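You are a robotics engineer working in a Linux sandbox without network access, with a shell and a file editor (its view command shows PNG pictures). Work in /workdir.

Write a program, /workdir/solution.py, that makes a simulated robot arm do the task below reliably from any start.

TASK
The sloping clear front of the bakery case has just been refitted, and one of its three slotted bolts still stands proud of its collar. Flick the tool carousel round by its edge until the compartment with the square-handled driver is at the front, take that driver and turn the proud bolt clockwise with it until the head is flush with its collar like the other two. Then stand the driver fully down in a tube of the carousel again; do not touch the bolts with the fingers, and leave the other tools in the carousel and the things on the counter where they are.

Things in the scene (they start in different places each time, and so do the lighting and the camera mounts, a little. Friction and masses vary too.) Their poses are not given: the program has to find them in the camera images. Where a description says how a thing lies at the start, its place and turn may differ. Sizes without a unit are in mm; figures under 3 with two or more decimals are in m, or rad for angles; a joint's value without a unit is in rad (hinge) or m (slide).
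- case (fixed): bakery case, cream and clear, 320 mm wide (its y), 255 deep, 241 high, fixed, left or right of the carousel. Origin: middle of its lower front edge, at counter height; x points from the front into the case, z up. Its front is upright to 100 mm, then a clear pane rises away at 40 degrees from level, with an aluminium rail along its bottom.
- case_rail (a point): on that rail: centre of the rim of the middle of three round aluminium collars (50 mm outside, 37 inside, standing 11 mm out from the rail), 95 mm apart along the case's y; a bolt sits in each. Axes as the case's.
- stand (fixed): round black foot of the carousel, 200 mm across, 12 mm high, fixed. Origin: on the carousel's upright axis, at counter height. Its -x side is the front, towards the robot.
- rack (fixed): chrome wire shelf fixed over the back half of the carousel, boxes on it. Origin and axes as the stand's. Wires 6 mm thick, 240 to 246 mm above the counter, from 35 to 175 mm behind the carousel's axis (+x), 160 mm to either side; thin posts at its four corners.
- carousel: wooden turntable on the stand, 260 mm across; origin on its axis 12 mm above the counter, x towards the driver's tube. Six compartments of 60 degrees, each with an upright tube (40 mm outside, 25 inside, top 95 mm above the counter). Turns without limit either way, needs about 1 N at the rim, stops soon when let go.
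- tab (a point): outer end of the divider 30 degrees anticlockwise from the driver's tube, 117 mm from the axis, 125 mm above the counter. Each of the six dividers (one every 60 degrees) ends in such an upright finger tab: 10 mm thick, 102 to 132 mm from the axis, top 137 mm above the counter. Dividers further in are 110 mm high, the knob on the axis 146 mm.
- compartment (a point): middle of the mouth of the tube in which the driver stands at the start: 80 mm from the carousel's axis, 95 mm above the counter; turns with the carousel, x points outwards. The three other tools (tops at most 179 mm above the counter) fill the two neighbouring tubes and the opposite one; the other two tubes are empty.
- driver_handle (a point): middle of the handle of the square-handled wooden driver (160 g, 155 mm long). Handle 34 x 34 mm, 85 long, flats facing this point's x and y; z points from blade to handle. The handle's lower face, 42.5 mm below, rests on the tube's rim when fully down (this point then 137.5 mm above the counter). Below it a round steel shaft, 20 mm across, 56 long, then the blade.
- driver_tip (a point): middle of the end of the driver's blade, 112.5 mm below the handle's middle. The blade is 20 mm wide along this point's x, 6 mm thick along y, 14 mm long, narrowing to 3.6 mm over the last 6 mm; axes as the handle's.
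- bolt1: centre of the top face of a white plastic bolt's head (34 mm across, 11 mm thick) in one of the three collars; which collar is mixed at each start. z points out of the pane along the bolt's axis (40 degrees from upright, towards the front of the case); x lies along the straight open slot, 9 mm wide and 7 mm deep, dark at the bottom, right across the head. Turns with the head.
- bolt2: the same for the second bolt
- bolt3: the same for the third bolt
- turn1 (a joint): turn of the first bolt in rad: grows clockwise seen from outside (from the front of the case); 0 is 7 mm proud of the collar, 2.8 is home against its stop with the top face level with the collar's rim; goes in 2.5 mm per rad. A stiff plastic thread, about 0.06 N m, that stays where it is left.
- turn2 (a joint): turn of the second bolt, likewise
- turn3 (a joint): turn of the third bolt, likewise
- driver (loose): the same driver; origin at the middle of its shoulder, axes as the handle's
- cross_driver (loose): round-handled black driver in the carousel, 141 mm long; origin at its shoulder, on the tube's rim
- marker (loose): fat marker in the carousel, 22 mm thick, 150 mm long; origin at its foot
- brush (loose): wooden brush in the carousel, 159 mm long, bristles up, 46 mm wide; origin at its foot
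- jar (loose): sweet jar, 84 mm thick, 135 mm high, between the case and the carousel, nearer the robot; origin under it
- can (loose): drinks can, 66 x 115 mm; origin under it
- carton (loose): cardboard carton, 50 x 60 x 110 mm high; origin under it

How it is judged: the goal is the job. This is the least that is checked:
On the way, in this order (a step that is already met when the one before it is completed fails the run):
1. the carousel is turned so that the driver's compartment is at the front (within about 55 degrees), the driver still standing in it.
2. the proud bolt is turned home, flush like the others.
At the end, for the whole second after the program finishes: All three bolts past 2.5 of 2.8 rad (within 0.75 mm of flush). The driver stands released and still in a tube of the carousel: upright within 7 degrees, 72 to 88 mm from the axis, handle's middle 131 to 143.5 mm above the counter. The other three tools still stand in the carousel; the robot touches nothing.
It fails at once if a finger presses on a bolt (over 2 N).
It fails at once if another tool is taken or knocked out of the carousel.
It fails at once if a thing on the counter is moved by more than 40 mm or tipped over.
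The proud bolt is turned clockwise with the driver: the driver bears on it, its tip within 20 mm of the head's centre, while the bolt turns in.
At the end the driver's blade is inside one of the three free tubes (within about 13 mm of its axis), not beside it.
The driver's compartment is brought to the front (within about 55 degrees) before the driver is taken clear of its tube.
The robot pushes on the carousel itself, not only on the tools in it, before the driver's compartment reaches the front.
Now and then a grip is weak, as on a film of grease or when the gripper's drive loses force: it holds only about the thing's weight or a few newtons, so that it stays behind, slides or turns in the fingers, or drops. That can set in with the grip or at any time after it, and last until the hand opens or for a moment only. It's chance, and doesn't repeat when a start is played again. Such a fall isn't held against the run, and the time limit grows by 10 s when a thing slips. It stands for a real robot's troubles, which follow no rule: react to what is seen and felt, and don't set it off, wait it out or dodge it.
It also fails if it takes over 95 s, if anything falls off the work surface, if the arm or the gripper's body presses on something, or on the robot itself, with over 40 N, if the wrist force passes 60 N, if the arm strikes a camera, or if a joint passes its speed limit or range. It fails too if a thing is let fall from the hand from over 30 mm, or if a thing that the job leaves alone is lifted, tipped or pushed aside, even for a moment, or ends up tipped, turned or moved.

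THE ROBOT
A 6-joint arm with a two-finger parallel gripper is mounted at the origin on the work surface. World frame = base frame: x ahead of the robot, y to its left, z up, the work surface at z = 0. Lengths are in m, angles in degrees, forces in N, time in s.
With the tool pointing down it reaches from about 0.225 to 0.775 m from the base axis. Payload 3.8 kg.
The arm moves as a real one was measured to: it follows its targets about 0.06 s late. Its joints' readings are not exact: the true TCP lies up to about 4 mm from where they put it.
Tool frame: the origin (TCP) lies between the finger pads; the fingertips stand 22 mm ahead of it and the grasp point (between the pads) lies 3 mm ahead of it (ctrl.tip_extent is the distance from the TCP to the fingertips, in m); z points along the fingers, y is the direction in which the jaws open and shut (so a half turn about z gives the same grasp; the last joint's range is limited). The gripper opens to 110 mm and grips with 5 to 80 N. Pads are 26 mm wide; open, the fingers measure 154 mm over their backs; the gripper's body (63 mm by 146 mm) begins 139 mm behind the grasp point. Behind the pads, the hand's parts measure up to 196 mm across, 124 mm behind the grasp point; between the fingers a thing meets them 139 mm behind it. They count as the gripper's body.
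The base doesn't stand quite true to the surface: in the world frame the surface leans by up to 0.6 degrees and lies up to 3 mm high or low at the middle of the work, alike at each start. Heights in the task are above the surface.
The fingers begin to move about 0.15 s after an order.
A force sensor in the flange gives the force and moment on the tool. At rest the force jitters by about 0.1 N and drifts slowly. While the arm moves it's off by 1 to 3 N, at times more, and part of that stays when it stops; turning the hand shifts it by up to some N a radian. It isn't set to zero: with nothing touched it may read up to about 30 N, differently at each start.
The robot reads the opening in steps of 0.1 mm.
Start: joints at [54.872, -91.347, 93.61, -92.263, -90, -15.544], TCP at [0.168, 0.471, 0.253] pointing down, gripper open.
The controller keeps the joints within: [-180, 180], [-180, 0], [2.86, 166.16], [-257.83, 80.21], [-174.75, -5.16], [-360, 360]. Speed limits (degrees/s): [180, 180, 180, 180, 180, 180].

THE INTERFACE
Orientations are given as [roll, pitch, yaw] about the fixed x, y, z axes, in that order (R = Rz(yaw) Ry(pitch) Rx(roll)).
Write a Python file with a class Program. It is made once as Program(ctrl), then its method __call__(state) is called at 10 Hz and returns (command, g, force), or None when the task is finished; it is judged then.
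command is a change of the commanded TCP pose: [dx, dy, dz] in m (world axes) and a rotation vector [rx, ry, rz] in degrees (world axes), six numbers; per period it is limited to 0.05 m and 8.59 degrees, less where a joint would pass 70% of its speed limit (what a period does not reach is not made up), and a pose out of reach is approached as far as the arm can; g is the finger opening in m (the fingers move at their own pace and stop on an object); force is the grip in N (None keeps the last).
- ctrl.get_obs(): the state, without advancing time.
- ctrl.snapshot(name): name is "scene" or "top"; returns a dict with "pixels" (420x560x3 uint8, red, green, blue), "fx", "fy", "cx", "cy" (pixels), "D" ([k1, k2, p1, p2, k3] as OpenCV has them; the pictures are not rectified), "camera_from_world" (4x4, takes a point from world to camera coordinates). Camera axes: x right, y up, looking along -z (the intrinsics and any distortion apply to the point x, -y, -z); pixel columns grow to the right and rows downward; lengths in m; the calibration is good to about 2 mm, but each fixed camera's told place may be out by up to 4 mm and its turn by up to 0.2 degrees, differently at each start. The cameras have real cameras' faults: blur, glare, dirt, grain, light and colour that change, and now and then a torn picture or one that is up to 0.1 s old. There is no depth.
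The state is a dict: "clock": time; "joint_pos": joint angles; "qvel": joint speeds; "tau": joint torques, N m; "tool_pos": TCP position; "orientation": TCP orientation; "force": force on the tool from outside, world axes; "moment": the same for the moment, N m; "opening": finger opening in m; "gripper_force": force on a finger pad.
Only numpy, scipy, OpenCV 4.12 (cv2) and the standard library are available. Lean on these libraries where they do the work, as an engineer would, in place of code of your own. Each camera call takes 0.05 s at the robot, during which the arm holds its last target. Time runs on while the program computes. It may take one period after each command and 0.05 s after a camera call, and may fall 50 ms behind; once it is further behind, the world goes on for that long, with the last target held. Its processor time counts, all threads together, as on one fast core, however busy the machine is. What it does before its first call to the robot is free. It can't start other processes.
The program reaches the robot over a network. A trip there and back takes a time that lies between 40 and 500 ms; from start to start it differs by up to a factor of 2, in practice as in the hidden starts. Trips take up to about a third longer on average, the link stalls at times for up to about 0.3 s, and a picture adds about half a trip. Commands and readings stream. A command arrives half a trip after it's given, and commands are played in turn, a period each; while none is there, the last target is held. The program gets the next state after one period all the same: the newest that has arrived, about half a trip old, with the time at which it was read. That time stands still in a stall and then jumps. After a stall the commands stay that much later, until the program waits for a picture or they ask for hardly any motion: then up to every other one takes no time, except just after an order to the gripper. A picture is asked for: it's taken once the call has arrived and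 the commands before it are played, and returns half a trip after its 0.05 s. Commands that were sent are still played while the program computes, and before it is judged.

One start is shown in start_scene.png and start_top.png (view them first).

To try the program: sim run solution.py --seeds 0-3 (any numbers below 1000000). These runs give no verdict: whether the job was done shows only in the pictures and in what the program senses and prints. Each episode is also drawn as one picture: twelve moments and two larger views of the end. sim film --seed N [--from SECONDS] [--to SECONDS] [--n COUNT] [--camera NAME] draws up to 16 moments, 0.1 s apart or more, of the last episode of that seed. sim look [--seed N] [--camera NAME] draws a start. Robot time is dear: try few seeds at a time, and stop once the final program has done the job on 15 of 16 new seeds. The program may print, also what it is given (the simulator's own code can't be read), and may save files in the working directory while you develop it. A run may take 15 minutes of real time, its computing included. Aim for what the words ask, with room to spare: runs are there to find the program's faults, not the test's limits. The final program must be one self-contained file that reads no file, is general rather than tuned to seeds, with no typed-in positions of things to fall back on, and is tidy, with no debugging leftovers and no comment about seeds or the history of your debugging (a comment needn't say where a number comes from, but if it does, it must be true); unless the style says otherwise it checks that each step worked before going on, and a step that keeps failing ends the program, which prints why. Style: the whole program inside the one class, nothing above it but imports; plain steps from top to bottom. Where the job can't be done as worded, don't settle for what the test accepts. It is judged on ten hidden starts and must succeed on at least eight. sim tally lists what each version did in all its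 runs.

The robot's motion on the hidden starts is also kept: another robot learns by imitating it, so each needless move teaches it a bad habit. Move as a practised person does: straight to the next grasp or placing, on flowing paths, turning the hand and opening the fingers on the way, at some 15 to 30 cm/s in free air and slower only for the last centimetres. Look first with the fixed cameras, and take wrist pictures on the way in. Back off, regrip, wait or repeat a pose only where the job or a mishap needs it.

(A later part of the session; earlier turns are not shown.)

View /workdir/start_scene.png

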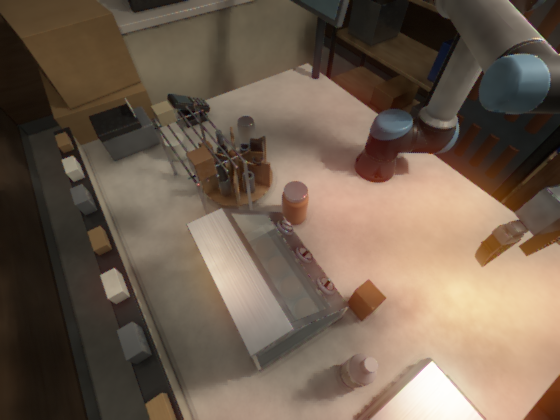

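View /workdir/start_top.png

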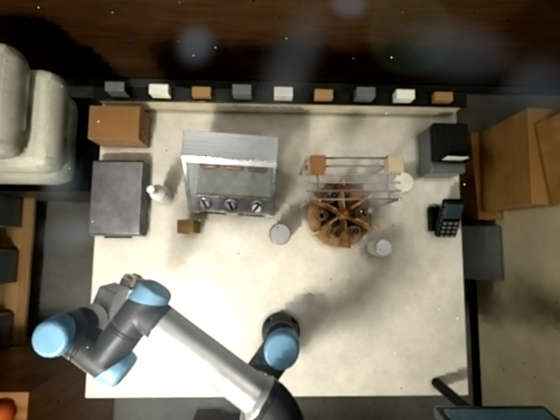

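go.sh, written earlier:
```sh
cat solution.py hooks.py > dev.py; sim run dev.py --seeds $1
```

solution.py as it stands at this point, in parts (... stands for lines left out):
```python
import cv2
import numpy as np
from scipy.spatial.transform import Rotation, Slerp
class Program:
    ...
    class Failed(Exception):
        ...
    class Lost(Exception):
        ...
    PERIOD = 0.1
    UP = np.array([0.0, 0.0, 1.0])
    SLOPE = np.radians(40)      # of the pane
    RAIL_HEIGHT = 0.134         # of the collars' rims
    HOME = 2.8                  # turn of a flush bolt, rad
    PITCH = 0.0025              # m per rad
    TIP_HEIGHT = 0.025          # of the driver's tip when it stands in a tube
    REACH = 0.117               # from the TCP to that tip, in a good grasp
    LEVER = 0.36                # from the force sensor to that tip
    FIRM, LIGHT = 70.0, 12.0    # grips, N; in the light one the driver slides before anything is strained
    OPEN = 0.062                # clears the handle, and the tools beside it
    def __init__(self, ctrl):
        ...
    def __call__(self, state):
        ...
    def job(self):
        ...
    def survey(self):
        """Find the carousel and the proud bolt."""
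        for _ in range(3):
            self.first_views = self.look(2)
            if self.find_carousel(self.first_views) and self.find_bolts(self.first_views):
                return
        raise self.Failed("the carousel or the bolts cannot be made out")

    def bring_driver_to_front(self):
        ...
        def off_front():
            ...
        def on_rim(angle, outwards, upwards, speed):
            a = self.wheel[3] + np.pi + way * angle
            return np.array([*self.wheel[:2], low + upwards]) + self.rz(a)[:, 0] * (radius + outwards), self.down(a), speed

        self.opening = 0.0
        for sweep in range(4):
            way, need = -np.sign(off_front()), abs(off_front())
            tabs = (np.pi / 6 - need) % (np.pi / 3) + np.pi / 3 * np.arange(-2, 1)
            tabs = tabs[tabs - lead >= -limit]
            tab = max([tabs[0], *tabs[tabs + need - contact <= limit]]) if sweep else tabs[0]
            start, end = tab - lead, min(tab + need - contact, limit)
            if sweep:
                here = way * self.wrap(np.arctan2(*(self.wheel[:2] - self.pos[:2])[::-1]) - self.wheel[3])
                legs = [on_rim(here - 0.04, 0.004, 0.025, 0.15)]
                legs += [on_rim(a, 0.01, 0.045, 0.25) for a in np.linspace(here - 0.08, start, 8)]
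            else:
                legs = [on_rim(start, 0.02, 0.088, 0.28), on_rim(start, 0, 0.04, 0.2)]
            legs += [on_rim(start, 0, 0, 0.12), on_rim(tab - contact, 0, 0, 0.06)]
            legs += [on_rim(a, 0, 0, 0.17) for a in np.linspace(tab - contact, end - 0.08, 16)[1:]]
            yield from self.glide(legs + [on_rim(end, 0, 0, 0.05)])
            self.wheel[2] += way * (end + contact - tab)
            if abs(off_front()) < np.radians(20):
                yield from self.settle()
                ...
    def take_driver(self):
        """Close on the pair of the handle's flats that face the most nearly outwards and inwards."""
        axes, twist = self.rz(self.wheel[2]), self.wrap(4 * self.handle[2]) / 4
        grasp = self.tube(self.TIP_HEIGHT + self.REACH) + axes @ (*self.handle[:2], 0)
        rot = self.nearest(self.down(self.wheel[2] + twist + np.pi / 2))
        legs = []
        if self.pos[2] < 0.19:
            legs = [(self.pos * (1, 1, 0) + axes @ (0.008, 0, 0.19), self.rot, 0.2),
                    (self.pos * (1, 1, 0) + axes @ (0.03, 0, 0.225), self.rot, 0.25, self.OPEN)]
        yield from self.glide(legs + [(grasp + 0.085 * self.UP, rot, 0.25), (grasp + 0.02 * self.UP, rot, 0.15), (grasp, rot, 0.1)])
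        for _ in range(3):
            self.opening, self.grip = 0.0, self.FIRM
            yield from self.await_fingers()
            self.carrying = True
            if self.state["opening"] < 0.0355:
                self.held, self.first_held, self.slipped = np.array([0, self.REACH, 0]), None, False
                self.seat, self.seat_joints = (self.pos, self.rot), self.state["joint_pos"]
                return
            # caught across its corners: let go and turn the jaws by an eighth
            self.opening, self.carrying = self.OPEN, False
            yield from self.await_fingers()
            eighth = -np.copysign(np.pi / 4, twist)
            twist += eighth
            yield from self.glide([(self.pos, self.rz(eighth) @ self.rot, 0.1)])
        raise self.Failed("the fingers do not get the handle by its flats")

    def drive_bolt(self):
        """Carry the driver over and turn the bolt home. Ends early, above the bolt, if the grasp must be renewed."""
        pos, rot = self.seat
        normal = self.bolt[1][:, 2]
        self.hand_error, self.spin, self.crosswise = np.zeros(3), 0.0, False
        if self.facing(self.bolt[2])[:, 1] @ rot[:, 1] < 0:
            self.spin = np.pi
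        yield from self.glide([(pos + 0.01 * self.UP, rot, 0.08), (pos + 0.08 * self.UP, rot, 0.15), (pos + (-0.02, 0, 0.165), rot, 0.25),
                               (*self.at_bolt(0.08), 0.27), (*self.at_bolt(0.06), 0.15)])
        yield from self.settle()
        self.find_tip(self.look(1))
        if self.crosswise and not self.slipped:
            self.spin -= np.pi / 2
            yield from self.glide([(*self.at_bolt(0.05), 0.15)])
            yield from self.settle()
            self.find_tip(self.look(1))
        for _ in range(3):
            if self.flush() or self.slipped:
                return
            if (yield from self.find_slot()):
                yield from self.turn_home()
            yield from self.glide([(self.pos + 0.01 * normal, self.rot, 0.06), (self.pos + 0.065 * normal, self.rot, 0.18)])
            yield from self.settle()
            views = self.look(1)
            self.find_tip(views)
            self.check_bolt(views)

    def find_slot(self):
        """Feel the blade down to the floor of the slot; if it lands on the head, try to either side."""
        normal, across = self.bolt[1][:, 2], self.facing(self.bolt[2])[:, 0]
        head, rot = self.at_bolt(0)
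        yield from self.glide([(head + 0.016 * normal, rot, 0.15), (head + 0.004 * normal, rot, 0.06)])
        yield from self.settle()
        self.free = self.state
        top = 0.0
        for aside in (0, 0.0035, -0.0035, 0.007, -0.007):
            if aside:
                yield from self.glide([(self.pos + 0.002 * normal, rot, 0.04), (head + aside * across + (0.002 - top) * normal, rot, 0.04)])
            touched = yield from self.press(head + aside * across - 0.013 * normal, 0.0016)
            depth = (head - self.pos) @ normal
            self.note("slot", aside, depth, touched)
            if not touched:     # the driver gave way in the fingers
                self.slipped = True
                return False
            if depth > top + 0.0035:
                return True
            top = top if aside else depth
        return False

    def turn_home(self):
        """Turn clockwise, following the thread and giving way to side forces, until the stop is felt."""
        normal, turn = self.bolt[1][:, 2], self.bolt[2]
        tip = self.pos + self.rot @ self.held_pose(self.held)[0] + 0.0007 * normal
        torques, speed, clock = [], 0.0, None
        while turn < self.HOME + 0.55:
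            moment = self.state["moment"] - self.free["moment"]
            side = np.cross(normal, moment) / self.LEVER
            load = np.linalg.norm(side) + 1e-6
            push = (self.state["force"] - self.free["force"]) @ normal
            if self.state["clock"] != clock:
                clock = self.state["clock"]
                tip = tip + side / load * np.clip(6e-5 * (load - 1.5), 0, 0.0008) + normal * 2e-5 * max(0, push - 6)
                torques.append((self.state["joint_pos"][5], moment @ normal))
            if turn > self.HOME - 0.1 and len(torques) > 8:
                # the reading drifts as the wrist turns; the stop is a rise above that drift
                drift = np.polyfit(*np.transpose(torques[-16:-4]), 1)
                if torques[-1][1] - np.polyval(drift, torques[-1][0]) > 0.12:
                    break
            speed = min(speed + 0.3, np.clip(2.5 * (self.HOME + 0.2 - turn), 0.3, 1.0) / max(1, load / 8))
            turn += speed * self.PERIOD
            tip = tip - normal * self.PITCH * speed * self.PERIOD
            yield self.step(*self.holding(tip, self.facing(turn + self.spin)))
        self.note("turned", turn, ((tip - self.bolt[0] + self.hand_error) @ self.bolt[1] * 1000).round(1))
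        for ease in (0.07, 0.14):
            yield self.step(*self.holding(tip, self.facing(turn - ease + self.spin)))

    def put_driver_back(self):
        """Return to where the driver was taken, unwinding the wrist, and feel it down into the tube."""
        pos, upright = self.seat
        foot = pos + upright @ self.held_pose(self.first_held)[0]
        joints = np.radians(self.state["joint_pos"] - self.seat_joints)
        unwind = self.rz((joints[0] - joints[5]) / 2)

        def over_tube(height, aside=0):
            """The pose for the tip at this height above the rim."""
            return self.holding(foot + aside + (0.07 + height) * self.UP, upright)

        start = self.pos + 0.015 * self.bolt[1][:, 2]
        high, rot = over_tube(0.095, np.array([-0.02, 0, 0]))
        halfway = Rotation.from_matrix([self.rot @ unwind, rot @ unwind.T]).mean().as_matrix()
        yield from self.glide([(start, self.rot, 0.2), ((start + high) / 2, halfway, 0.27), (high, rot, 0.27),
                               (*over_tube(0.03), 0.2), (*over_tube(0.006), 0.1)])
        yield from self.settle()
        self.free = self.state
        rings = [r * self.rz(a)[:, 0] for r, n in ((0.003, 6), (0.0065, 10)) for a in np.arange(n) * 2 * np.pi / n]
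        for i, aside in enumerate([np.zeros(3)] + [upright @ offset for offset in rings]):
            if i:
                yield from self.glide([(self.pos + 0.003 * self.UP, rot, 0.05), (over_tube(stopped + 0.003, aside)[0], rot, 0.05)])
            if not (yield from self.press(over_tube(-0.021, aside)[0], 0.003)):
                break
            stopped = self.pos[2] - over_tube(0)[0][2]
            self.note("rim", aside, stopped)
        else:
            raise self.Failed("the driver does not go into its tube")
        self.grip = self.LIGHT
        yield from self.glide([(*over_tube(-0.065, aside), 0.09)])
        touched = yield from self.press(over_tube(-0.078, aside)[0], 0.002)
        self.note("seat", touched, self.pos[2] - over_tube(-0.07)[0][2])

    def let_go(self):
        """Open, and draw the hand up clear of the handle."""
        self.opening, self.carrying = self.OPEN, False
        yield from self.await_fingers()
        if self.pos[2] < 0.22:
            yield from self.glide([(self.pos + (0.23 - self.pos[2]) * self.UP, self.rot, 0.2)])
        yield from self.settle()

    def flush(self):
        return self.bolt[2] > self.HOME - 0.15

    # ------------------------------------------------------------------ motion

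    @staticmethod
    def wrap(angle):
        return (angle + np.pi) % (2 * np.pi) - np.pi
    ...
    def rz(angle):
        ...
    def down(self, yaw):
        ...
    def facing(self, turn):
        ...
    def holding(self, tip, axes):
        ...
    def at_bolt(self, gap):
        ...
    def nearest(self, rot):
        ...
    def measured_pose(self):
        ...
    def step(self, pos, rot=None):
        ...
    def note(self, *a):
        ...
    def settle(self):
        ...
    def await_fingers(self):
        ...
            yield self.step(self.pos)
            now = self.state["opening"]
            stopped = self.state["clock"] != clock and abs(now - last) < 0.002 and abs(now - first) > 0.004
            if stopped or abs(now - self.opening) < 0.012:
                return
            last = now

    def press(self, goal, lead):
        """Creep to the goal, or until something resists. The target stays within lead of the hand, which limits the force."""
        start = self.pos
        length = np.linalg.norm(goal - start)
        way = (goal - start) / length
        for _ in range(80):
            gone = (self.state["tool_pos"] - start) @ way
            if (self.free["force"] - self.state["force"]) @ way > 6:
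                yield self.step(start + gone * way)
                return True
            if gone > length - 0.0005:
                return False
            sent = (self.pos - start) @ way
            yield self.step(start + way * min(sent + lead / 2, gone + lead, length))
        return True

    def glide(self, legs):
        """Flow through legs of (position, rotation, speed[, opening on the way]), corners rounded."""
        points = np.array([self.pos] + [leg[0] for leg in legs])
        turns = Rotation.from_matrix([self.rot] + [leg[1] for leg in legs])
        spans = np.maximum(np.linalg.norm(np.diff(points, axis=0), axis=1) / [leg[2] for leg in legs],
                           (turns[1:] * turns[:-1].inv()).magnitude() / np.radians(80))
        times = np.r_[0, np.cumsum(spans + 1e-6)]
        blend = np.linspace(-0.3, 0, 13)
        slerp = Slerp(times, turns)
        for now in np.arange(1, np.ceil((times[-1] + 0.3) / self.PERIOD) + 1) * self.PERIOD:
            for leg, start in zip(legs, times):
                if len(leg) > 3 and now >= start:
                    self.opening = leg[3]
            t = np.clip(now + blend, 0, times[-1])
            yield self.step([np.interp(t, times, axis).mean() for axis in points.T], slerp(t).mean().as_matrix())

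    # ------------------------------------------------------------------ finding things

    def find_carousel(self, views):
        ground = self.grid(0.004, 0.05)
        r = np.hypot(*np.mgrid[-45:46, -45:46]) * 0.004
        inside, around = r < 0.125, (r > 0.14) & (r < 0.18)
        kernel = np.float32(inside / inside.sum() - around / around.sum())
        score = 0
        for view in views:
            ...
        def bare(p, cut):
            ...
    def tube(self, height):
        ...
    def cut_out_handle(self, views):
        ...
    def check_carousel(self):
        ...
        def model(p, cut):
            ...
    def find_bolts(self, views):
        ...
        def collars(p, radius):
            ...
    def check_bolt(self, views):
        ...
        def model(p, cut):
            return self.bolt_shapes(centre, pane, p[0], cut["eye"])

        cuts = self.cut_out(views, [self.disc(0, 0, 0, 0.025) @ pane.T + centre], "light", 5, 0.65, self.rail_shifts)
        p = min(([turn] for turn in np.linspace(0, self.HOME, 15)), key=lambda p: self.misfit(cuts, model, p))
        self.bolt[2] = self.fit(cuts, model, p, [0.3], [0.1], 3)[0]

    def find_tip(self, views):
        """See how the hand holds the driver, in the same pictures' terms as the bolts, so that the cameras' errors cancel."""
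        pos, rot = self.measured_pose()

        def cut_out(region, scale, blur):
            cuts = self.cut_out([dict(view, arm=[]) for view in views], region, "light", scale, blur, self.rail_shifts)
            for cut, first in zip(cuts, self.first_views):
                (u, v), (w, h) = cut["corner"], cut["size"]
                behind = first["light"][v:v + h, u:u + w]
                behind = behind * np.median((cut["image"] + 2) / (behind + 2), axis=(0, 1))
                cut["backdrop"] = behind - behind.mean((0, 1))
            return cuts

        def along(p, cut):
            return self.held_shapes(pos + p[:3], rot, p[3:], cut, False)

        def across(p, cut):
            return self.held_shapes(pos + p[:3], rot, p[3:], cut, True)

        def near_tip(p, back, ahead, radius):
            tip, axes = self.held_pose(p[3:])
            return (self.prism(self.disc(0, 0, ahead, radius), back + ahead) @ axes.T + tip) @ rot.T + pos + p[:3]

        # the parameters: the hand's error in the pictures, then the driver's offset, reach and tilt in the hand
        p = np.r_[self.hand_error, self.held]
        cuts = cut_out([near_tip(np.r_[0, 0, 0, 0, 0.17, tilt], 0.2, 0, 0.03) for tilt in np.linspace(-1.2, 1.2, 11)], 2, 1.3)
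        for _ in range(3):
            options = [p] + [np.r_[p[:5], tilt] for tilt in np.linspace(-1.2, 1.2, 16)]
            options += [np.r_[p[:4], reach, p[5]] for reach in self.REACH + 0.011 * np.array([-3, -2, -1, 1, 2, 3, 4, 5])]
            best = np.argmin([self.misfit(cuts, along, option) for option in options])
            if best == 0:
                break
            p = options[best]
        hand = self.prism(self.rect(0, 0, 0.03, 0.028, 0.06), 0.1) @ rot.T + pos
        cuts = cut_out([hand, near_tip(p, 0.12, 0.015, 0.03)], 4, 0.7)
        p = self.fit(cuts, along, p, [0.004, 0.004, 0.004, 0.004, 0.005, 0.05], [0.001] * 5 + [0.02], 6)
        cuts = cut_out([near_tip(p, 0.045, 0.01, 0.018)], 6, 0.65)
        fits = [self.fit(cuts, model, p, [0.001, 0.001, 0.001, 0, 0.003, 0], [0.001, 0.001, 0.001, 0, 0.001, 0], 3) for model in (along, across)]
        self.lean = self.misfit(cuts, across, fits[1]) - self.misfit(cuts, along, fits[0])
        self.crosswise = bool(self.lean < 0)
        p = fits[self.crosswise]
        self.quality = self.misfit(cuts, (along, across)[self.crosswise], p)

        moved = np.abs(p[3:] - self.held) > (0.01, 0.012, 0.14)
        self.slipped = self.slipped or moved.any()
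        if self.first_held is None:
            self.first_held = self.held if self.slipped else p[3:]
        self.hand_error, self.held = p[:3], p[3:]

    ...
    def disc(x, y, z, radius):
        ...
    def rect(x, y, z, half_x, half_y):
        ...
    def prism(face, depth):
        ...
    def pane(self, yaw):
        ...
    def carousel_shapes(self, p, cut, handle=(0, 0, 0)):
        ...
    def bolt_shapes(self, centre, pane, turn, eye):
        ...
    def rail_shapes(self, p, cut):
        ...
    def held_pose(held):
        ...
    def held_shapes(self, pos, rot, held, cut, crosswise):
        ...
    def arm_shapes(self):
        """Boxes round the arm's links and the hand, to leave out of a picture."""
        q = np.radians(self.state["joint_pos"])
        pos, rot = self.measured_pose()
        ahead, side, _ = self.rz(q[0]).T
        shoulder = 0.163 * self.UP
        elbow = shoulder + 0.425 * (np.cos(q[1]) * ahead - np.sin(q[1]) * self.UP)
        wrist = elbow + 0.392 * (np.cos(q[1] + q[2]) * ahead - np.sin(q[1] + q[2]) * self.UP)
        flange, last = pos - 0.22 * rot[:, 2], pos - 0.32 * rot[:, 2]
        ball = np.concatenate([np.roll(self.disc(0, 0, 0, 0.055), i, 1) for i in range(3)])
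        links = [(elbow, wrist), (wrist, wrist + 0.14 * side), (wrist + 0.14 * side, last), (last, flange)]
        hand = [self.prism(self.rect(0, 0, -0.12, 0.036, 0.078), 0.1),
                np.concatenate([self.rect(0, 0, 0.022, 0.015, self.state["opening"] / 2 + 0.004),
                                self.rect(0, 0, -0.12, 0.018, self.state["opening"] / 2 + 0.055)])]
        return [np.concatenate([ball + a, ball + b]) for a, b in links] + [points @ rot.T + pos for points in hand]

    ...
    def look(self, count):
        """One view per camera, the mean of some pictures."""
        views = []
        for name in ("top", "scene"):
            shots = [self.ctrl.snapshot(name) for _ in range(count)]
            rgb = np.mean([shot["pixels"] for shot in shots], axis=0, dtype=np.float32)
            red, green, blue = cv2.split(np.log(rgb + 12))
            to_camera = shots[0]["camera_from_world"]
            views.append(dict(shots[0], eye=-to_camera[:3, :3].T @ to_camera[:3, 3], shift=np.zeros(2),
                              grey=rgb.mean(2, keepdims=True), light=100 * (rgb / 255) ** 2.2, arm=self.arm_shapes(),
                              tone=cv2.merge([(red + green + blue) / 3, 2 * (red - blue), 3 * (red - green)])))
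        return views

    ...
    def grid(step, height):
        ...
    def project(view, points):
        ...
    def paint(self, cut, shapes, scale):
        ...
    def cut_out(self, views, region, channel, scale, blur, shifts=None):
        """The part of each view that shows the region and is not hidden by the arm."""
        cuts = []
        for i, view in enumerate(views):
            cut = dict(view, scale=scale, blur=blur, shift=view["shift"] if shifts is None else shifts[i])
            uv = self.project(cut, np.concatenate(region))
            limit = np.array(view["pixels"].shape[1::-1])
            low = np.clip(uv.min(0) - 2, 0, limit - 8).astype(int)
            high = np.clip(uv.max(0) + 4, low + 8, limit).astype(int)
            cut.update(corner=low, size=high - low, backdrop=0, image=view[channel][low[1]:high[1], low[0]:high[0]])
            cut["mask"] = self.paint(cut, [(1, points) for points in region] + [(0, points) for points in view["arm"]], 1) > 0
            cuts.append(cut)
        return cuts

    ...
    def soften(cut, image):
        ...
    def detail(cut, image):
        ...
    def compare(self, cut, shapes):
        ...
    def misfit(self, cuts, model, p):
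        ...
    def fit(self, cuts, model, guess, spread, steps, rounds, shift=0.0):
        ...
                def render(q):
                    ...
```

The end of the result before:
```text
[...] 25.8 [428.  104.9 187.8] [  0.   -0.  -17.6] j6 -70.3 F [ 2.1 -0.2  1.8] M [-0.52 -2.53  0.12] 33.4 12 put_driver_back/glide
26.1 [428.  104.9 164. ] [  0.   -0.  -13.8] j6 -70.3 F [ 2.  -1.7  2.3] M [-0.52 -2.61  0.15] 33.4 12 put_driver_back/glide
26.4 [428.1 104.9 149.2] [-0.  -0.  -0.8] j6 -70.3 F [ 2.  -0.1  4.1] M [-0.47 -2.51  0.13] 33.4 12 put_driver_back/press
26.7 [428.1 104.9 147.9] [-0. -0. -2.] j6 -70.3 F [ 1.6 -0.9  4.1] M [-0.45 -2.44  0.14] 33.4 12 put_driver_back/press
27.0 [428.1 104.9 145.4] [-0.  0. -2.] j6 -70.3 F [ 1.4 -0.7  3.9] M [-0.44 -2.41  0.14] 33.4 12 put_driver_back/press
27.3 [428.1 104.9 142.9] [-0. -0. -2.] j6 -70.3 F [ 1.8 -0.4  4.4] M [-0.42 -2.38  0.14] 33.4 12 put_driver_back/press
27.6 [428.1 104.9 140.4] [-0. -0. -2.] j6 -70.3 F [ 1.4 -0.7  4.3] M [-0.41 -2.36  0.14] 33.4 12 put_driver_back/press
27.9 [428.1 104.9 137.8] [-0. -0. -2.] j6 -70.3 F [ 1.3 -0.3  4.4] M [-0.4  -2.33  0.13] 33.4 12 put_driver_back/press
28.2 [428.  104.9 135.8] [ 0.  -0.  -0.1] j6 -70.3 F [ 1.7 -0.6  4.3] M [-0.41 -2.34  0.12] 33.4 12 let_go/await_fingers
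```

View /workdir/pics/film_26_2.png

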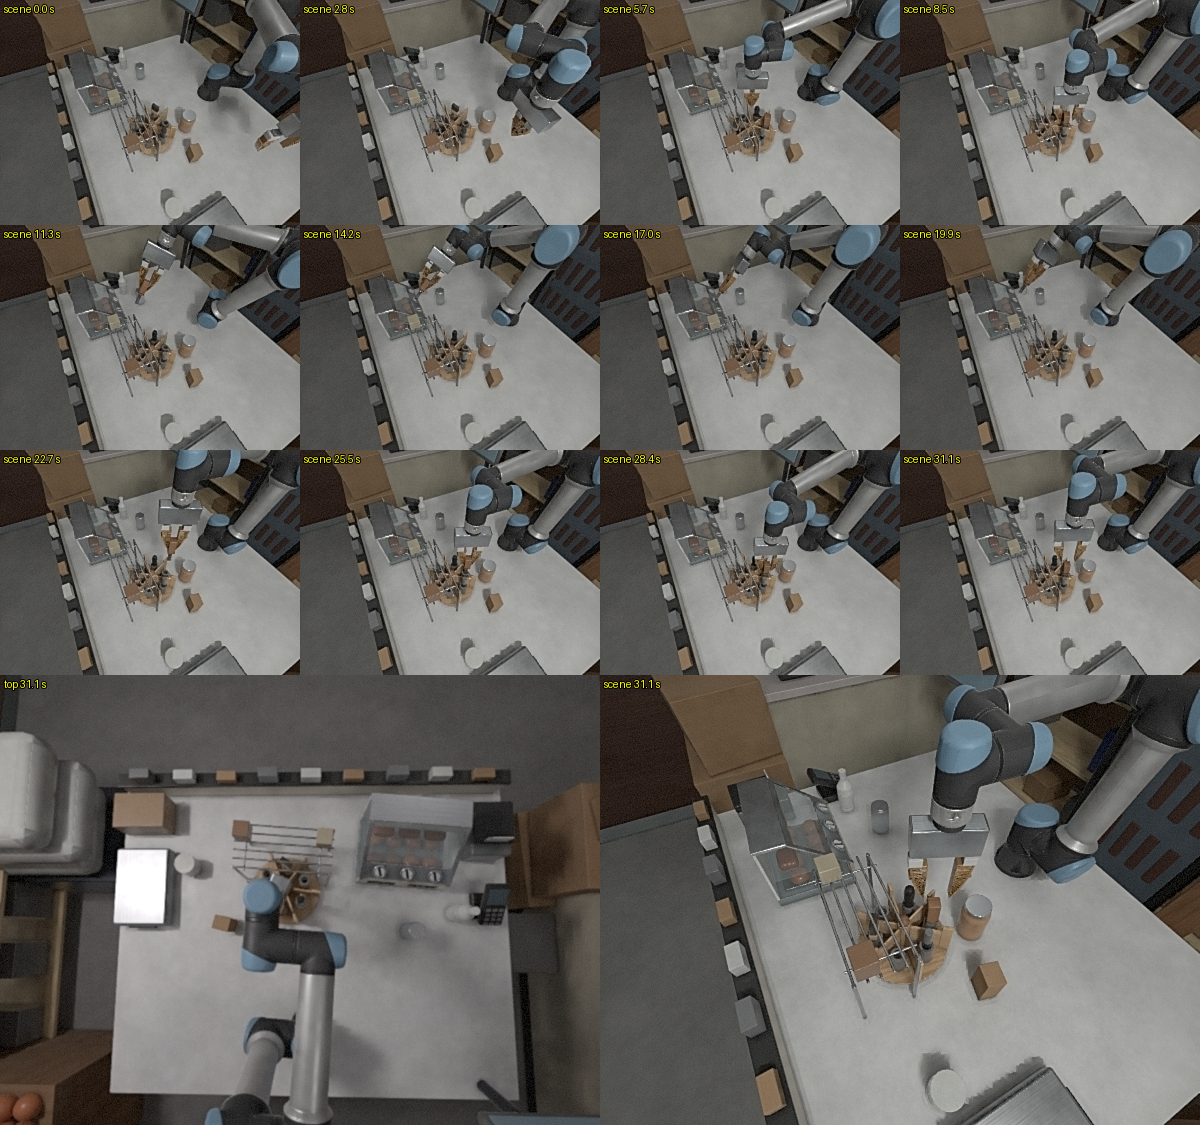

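```bash
cd /workdir; python3 - <<'E'
s=open('solution.py').read()
def rep(a,b,n=1):
    global s
    assert s.count(a)>=1,a
    s=s.replace(a,b)
def between(a,b,new):
    global s
    i=s.index(a); j=s.index(b,i); s=s[:i]+new+s[j:]
rep('''            self.opening, self.grip = 0.0, self.FIRM
''','''            self.opening, self.grip, self.free = 0.0, self.FIRM, self.state
''')
rep('''        for _ in range(3):
            self.opening, self.grip, self.free''','''        for _ in range(3):
            yield self.step(self.pos)
            self.opening, self.grip, self.free''')
rep('''                self.seat, self.seat_joints = (self.pos, self.rot), self.state["joint_pos"]
''','''                side = self.side_force(self.UP)     # from the wall of the tube: give way to it
                self.seat = self.pos + side * 0.0005 / max(1, np.linalg.norm(side) / 4), self.rot
                self.seat_wrist = np.radians(self.state["joint_pos"][5])
                self.note("grasp", side.round(1), self.state["opening"])
''')
between('''        if self.facing(self.bolt[2])[:, 1] @ rot[:, 1] < 0:''','''        yield from self.settle()''','''        # of the two ways to hold the blade in the slot, take the one that shares the wrist's turning between out and back
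        base, wrist = self.base_and_wrist(*self.at_bolt(0.08))
        best = np.clip(self.seat_wrist + base - self.base_and_wrist(pos, rot)[0] - self.HOME / 2, -3.0, 1.0)
        self.spin = np.pi * np.round((best - wrist) / np.pi)
        high = pos + (-0.02, 0, 0.165), rot
        yield from self.glide([(pos + 0.01 * self.UP, rot, 0.08), (pos + 0.08 * self.UP, rot, 0.15), (*high, 0.25),
                               *self.swing(high, self.at_bolt(0.08), wrist + self.spin - self.seat_wrist), (*self.at_bolt(0.06), 0.15)])
''')
rep('self.find_tip(self.look(1))','self.find_tip(self.look(1), self.rail_shifts)')
rep('self.find_tip(views)','self.find_tip(views, self.rail_shifts)')
rep('def find_tip(self, views):','def find_tip(self, views, shifts):')
rep('''[dict(view, arm=[]) for view in views], region, "light", scale, blur, self.rail_shifts)''','''[dict(view, hand=[]) for view in views], region, "light", scale, blur, shifts)''')
rep('''for points in view["arm"]]''','''for points in view["arm"] + view["hand"]]''')
rep('''        return [np.concatenate([ball + a, ball + b]) for a, b in links] + [points @ rot.T + pos for points in hand]''','''        return dict(arm=[np.concatenate([ball + a, ball + b]) for a, b in links], hand=[points @ rot.T + pos for points in hand])''')
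rep('arm=self.arm_shapes(),','**self.arm_shapes(),')
rep('''            moment = self.state["moment"] - self.free["moment"]
            side = np.cross(normal, moment) / self.LEVER
''','''            side = self.side_force(normal)
''')
rep('moment @ normal))','self.state["moment"] @ normal))')
between('    def put_driver_back','    def let_go','''    def put_driver_back(self):
        """Return to where the driver was taken and feel it down into the tube."""
        pos, upright = self.seat
        change = self.held_pose(self.held)[0] - self.held_pose(self.first_held)[0]
        if np.linalg.norm(change) > 0.007 or abs(self.held[2] - self.first_held[2]) > 0.06:
            self.slipped = True
        if not self.slipped:    # the very pose of the grasp is surer than the pictures
            self.held = self.first_held = np.array([0, self.REACH, 0])
        foot = pos + upright @ self.held_pose(self.first_held)[0]

        def over_tube(height, aside=(0, 0, 0)):
            """The hand's pose for the tip at this height above the rim."""
            return self.holding(foot + aside + (0.07 + height) * self.UP, upright)

        start = self.pos + 0.015 * self.bolt[1][:, 2], self.rot
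        high = over_tube(0.095, (-0.02, 0, 0))
        legs = [(*start, 0.2), *self.swing(start, high, self.seat_wrist - np.radians(self.state["joint_pos"][5]))]
        for radius in (0.003, 0.003, 0.0065):
            if self.slipped:
                yield from self.glide(legs)
                yield from self.settle()
                self.hand_error, legs = np.zeros(3), []
                self.find_tip(self.look(1), self.wheel_shifts)
            yield from self.glide(legs + [(*over_tube(0.03), 0.2), (*over_tube(0.005), 0.1)])
            yield from self.settle()
            self.free, stopped = self.state, None
            for aside in [np.zeros(3)] + [radius * upright @ self.rz(k * np.pi / 3)[:, 0] for k in (0, 3, 1, 4, 2, 5)]:
                goal = -0.021
                if stopped is not None:
                    yield from self.glide([(self.pos + 0.003 * self.UP, self.rot, 0.05), (*over_tube(stopped + 0.003, aside), 0.05)])
                    goal = min(goal, stopped - 0.018)
                if not (yield from self.press(over_tube(goal, aside)[0], 0.003, 2.3 if self.slipped else 6)):
                    self.grip = self.LIGHT
                    yield from self.glide([(*over_tube(-0.066, aside), 0.09)])
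                    touched = yield from self.press(over_tube(-0.076, aside)[0], 0.0022, 4)
                    self.note("seat", touched, self.pos[2] - over_tube(-0.07)[0][2])
                    return
                stopped = self.pos[2] - over_tube(0)[0][2]
                self.note("rim", aside, stopped)
            self.slipped = True
            legs = [(self.pos + 0.06 * self.UP, self.rot, 0.15), (*over_tube(0.095, (-0.02, 0, 0)), 0.2)]
        raise self.Failed("the driver does not go into its tube")

''')
rep('def press(self, goal, lead):','def press(self, goal, lead, force):'); rep('@ way > 6:','@ way > force:'); rep('normal, 0.0016)','normal, 0.0018, 6)')
rep('''    def step(''','''    def side_force(self, axis):
        """The force on the driver's tip across its axis, from the moment, which reads much steadier than the force."""
        return np.cross(axis, self.state["moment"] - self.free["moment"]) / self.LEVER

    def base_and_wrist(self, pos, rot):
        """The angles of the first and the last joint in a pose, the last up to full turns."""
        x, y, _ = pos - 0.319 * rot[:, 2]
        base = np.arctan2(y, x) - np.arcsin(min(1, 0.133 / np.hypot(x, y)))
        side = self.rz(base)[:, 1] @ rot
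        return base, np.arctan2(side[0], side[1])

    def swing(self, start, end, wrist_turn):
        """Two legs from start to end that turn the last joint by this much, even if that is the long way round."""
        half = self.rz((wrist_turn - self.base_and_wrist(*end)[0] + self.base_and_wrist(*start)[0]) / 2)
        halfway = Rotation.from_matrix([start[1] @ half, end[1] @ half.T]).mean().as_matrix()
        return [((start[0] + end[0]) / 2, halfway, 0.28), (*end, 0.28)]

    def step(''')
between('    def glide(','    # ------------------------------------------------------------------ finding','''    def glide(self, legs):
        """Flow through legs of (position, rotation, speed[, opening on the way]), corners rounded."""
        pieces, blend = 6, 0.3
        ends, cuts = np.arange(len(legs) + 1), np.arange(len(legs) * pieces + 1) / pieces
        points = np.array([np.interp(cuts, ends, axis) for axis in np.transpose([self.pos] + [leg[0] for leg in legs])]).T
        turns = Slerp(ends, Rotation.from_matrix([self.rot] + [leg[1] for leg in legs]))(cuts)
        joints = np.array([self.base_and_wrist(*pose) for pose in zip(points, turns.as_matrix())])
        spans = np.max([np.linalg.norm(np.diff(points, axis=0), axis=1) / np.repeat([leg[2] for leg in legs], pieces),
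                        (turns[1:] * turns[:-1].inv()).magnitude() / np.radians(82),
                        np.abs(self.wrap(np.diff(joints, axis=0))).max(1) / np.radians(108)], axis=0)
        times = np.r_[0, np.cumsum(spans + 1e-6)]
        slerp = Slerp(times, turns)
        for now in np.arange(1, np.ceil((times[-1] + blend) / self.PERIOD) + 1) * self.PERIOD:
            for leg, start in zip(legs, times[::pieces]):
                if len(leg) > 3 and now >= start:
                    self.opening = leg[3]
            t = np.clip(now - np.linspace(0, blend, 13), 0, times[-1])
            yield self.step([np.interp(t, times, axis).mean() for axis in points.T], slerp(t).mean().as_matrix())

''')
rep('''        if self.first_held is None:
            self.first_held = self.held if self.slipped else p[3:]
''','''        if self.first_held is None:     # the first look shows the grasp itself, unless it is far from a good one
            self.first_held = p[3:] if np.all(np.abs(p[3:] - self.held) < (0.008, 0.008, 0.07)) else self.held
''')
open('solution.py','w').write(s)
E
sh go.sh 4-11 | grep -v "wheel\|find_carousel\|find_bolts\| bolts\|drawn\|printed"
```

```text
seed 4: ran (30.24 s, 2.61 s of it while the program computed)
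  peaks (forces smoothed over 0.04 s; joint_speed as a share of its limit): {'wrist_N': 17.37, 'joint_speed': 0.55}
    6.4 check_carousel 0.37s [172.6  -4.4] [173.8  -4.4] [-0.0014 -0.001 ] 19.5233 gain [ 0.01 -0.65] [143 947]
    9.3 grasp [-7.4  0.8  0. ] 0.0319
    12.4 find_tip 0.66s [-3.1  2.9  1.1] [  3.8 114. ] -1.6 lean 0.72 q -3.75 False open 31.9
    15.2 slot 0 0.0059 True
    18.8 turned 3.0775 [ 3.5  2.5 -5.6]
    19.9 find_tip 0.72s [-4.6  2.4  0.5] [  1.  113.6] -0.9 lean 0.38 q -2.9 False open 31.9
    19.9 check_bolt 0.04s 2.9277
    27.4 seat True -0.0002
    28.6 check_carousel 0.26s [173.8  -4.4] [172.3  -4.4] [-0.0011  0.0012] 26.2892 gain [-0.51 -0.52] [ 60 601]
    Done: the bolt is flush and the driver stands in its tube.
    log k7771
seed 5: ran (38.28 s, 2.07 s of it while the program computed)
  peaks (forces smoothed over 0.04 s; joint_speed as a share of its limit): {'wrist_N': 19.4, 'joint_speed': 0.6}
    10.4 check_carousel 0.24s [177.2  -2.8] [177.8  -2.8] [-0.0008 -0.001 ] -29.6489 gain [ 0.   -0.13] [  0 541]
    15.4 grasp [-0.2 -0.   0. ] 0.0331
    18.6 find_tip 0.76s [-0.5 -1.6 -2.6] [  1.4 114. ] 0.1 lean 0.35 q -3.27 False open 33.1
    21.5 slot 0 0.0059 True
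    24.6 turned 2.9998 [-0.2 -2.4 -5.4]
    25.7 find_tip 0.40s [-4.6 -0.1  5. ] [ -0.4 121.2] 0.2 lean 0.29 q -2.71 False open 32.9
    25.7 check_bolt 0.02s 2.8075
    28.1 find_tip 0.42s [-0.2 -0.9  1.3] [  0.4 113.4] -1.5 lean 0.05 q -1.06 True open 32.9
    31.1 rim [0. 0. 0.] -0.0143
    32.0 rim [ 0.0007 -0.0029  0.    ] -0.0141
    35.4 seat True 0.0004
    36.5 check_carousel 0.25s [177.8  -2.8] [179.2  -2.8] [0.0016 0.0012] -11.5478 gain [ 0.   -0.36] [  0 483]
    Done: the bolt is flush and the driver stands in its tube.
    log k7984
seed 6: ran (37.88 s, 2.57 s of it while the program computed)
  peaks (forces smoothed over 0.04 s; joint_speed as a share of its limit): {'wrist_N': 26.39, 'joint_speed': 0.6}
    6.1 check_carousel 0.29s [182.  -1.] [181.  -1.] [ 0.0002 -0.0011] 15.0196 gain [ 0.   -0.43] [  0 521]
    9.1 grasp [-0.8 -0.1  0. ] 0.0319
    12.8 find_tip 0.56s [ 1.5 -3.8  2.7] [  1.9 111.3] 0.1 lean 0.05 q -1.97 False open 31.9
    15.2 slot 0 0.0013 True
    16.2 slot 0.0035 0.0017 True
    17.4 slot -0.0035 0.0013 True
    18.6 slot 0.007 0.0015 True
    19.9 slot -0.007 0.0018 True
    20.9 find_tip 0.55s [ 1.7 -4.9  1.2] [  2.2 112.3] -2.8 lean 0.15 q -2.19 False open 31.9
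    20.9 check_bolt 0.02s 0.1341
    23.7 slot 0 0.0039 True
    27.5 turned 3.1184 [ 3.3  1.8 -3.3]
    28.6 find_tip 0.43s [ 0.9 -4.2  1. ] [ -1.2 114.4] -1.2 lean 0.22 q -1.94 False open 31.9
    28.6 check_bolt 0.03s 2.8555
    34.9 seat True -0.0001
    36.1 check_carousel 0.22s [181.  -1.] [180.6  -1. ] [-0.0005  0.0012] 23.1738 gain [-0.12 -0.45] [ 99 533]
    Done: the bolt is flush and the driver stands in its tube.
    log k4142
seed 7: ran (31.39 s, 2.21 s of it while the program computed)
  peaks (forces smoothed over 0.04 s; joint_speed as a share of its limit): {'wrist_N': 28.29, 'joint_speed': 0.61}
    6.8 check_carousel 0.29s [174.2  -2.8] [173.6  -2.8] [-0.0006 -0.0007] -23.6941 gain [-0.3  -0.13] [414 594]
    9.8 grasp [-0.1  0.1  0. ] 0.0319
    12.9 find_tip 0.76s [-8.4  1.6 -0.5] [  0.4 115.7] -0.6 lean 0.1 q -1.78 False open 31.9
    16.2 slot 0 0.0059 True
    19.9 turned 3.0892 [ 1.3  0.7 -5.2]
    21.0 find_tip 0.57s [-10.5   1.4   1.6] [ -1.1 118.8] 0.7 lean 0.12 q -1.34 False open 31.9
    21.0 check_bolt 0.03s 2.773
    28.3 seat True -0.0004
    29.6 check_carousel 0.22s [173.6  -2.8] [174.   -2.8] [0.0006 0.0004] -26.7545 gain [-0.24 -0.22] [ 85 532]
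    Done: the bolt is flush and the driver stands in its tube.
    log k1132
seed 8: ran (30.42 s, 1.87 s of it while the program computed)
  peaks (forces smoothed over 0.04 s; joint_speed as a share of its limit): {'wrist_N': 21.53, 'joint_speed': 0.6}
    6.2 check_carousel 0.25s [186.4   3.4] [184.4   3.4] [ 0.0005 -0.0003] 35.6426 gain [ 0.   -0.68] [  0 846]
    9.2 grasp [-0.7 -0.   0. ] 0.0319
    12.6 find_tip 0.59s [-3.2 -0.5  2.1] [  3.9 116.7] 0.1 lean 0.59 q -4.1 False open 31.9
    15.7 slot 0 0.0065 True
    19.2 turned 3.0882 [-2.5  2.7 -5.9]
    20.3 find_tip 0.38s [-5.2 -3.6  1.4] [  5.1 117. ] -1.8 lean 0.44 q -3.39 False open 31.9
    20.3 check_bolt 0.03s 2.8194
    27.5 seat False -0.006
    28.7 check_carousel 0.29s [184.4   3.4] [184.3   3.4] [ 0.0005 -0.0009] 33.8143 gain [-0.06 -0.72] [ 66 574]
    Done: the bolt is flush and the driver stands in its tube.
    log k8395
seed 9: ran (34.17 s, 2.26 s of it while the program computed)
  peaks (forces smoothed over 0.04 s; joint_speed as a share of its limit): {'wrist_N': 22.47, 'joint_speed': 0.6}
    10.8 check_carousel 0.37s [183.2   3.2] [182.1   3.2] [-0.0016 -0.0003] -18.9624 gain [ 0.   -0.47] [ 12 547]
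    14.5 grasp [ 0. -0.  0.] 0.0319
    17.1 find_tip 0.49s [-2.4  0.5 -2.5] [ -4.  112.8] 0.1 lean 0.15 q -2.41 False open 31.9
    19.8 slot 0 0.0039 True
    23.3 turned 3.0936 [-1.7 -2.5 -3.5]
    24.4 find_tip 0.43s [-3.2  0.5 -1.5] [ -2.4 115. ] -1.5 lean 0.18 q -2.13 False open 31.9
    24.4 check_bolt 0.04s 2.8308
    31.3 seat True -0.0001
    32.5 check_carousel 0.21s [182.1   3.2] [182.2   3.2] [-0.0001  0.0011] -19.6104 gain [-0.17 -0.58] [ 93 513]
    Done: the bolt is flush and the driver stands in its tube.
    log k220
seed 10: ran (34.42 s, 2.23 s of it while the program computed)
  peaks (forces smoothed over 0.04 s; joint_speed as a share of its limit): {'wrist_N': 15.12, 'joint_speed': 0.55}
    6.6 check_carousel 0.27s [179.1  -3.9] [179.   -3.9] [ 0.0008 -0.0013] -21.3484 gain [0. 0.] [0 4]
    9.6 grasp [-0.1  0.1  0. ] 0.0319
    12.8 find_tip 0.49s [-1.3 -1.1 -0.3] [ -4.5 114.9] -0.1 lean 0.64 q -3.34 False open 31.9
    15.8 slot 0 0.007 True
    18.2 turned 2.7225 [-1.3 -0.9 -6. ]
    19.3 find_tip 0.38s [-3.6 -1.9  1.8] [ -3.5 117.3] -0.2 lean 0.73 q -2.62 False open 31.9
    19.3 check_bolt 0.02s 2.5056
    22.2 slot 0 0.0064 True
    23.5 turned 3.0805 [ 0.4 -0.7 -6.2]
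    24.6 find_tip 0.30s [-2.7 -2.4 -0.3] [ -2.8 116. ] -0.3 lean 0.37 q -2.66 False open 31.9
    24.6 check_bolt 0.02s 2.7827
    31.4 seat True -0.0001
    32.6 check_carousel 0.22s [179.   -3.9] [179.   -3.9] [0.002  0.0018] -45.2145 gain [ 0.   -0.61] [ 11 592]
    Done: the bolt is flush and the driver stands in its tube.
    log k8048
seed 11: stopped at 95.01 s: out of time (95.01 s, 4.84 s of it while the program computed)
  peaks (forces smoothed over 0.04 s; joint_speed as a share of its limit): {'wrist_N': 35.34, 'joint_speed': 0.6}
    5.7 check_carousel 0.33s [172.5  -4.5] [178.6  -4.5] [-0.0004 -0.0013] -43.4469 gain [-0.02 -0.25] [209 795]
    8.7 grasp [ 0.  0. -0.] 0.0274
    11.4 find_tip 0.80s [-1.7 -1.5  3.3] [  1.  115.1] 0.7 lean -0.14 q -1.48 False open 27.4
    13.7 find_tip 0.57s [-2.9 -2.1  5.8] [ -1.  120.1] 8.2 lean 0.23 q -1.79 False open 27.4
    16.1 slot 0 0.0015 True
    17.1 slot 0.0035 0.0016 True
    18.2 slot -0.0035 0.0015 True
    19.4 slot 0.007 0.0015 True
    20.7 slot -0.007 0.0014 True
    21.6 find_tip 0.52s [-3.  -0.6  6.9] [ -0.2 120.5] 7.8 lean 0.29 q -2.16 False open 27.3
    21.6 check_bolt 0.04s 0.1368
    24.0 slot 0 0.0007 True
    25.0 slot 0.0035 0.0009 True
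    26.1 slot -0.0035 0.0008 True
    27.3 slot 0.007 0.0009 True
    28.6 slot -0.007 0.0008 True
    29.5 find_tip 0.49s [-3.3 -0.9  6.2] [  1.1 119.4] 7.3 lean 0.29 q -2.06 False open 27.3
    29.5 check_bolt 0.04s 0.1371
    31.7 slot 0 -0.0 True
    32.7 slot 0.0035 0.0002 True
    33.8 slot -0.0035 0.0002 True
    35.0 slot 0.007 0.0002 True
    36.3 slot -0.007 0.0002 True
    37.2 find_tip 0.49s [-2.7  0.9  8.3] [  1.1 119.3] 7.3 lean 0.21 q -2.05 False open 27.3
    37.2 check_bolt 0.04s 0.1605
    39.9 find_tip 0.70s [-4.9 -3.1 -3.8] [ -2.1 116.5] 9.4 lean -0.16 q -0.52 True open 27.3
    42.6 rim [0. 0. 0.] -0.0054
    43.6 rim [-0.0021 -0.0021  0.    ] -0.0058
    44.5 rim [0.0021 0.0021 0.    ] -0.0051
    45.5 rim [-0.0029  0.0008  0.    ] -0.0056
    46.4 rim [ 0.0029 -0.0008  0.    ] -0.0051
    47.4 rim [-0.0008  0.0029  0.    ] -0.0053
    48.3 rim [ 0.0008 -0.0029  0.    ] -0.005
    49.4 find_tip 0.49s [-2.5 -1.2  1.6] [ -4.3 114.3] 8.4 lean -0.11 q -0.66 True open 27.3
    51.7 rim [0. 0. 0.] -0.003
    52.7 rim [-0.0021 -0.0021  0.    ] -0.0037
    53.6 rim [0.0021 0.0021 0.    ] -0.003
    54.6 rim [-0.0029  0.0008  0.    ] -0.0037
    55.5 rim [ 0.0029 -0.0008  0.    ] -0.003
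    56.5 rim [-0.0008  0.0029  0.    ] -0.0034
    57.4 rim [ 0.0008 -0.0029  0.    ] -0.003
    58.5 find_tip 0.50s [-4.  -2.5 -0.7] [ -0.7 117. ] 7.1 lean -0.09 q -0.67 True open 27.3
    61.2 rim [0. 0. 0.] -0.0065
    64.9 seat True -0.0002
    66.2 check_carousel 0.28s [178.6  -4.5] [183.7  -4.5] [0.0003 0.0015] -30.1271 gain [ 0.  -0.2] [  0 571]
    68.4 grasp [-9.3 -2.1  0. ] 0.0288
    71.1 find_tip 0.59s [-2.5 -2.3 -0.6] [ -1.7 106.6] -2.6 lean 0.04 q -1.31 False open 28.6
    73.0 slot 0 -0.0041 True
    74.1 slot 0.0035 -0.004 True
    75.3 slot -0.0035 -0.004 True
    76.6 slot 0.007 -0.0038 True
    78.1 slot -0.007 -0.0035 True
    79.0 find_tip 0.34s [-2.7 -4.1 -0.4] [  1.5 110.5] -7.7 lean -0.09 q -1.53 False open 28.6
    79.0 check_bolt 0.04s 0.1002
    81.0 slot 0 -0.0009 True
    82.0 slot 0.0035 -0.0007 True
    83.1 slot -0.0035 -0.0007 True
    84.3 slot 0.007 -0.0007 True
    86.4 slot -0.007 0.006 True
    91.1 turned 3.3788 [-5.3 -8.6 -0.9]
    92.2 find_tip 0.78s [-2.8 -5.4 -1.7] [ 1.2 89.1] 6.2 lean 0.13 q -1.41 True open 28.2
    92.2 check_bolt 0.03s 0.2531
    log k1723
    log k1723
    log k1723
    log k1723
    log k1723
    log k1723
    log k1723
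    log k1723
    log k1723
    log k1723
    log k1723
    log k1723
    log k1723
    log k1723
    log k1723
    log k1723
    log k1723
    log k1723
    log k1723
8 run
```

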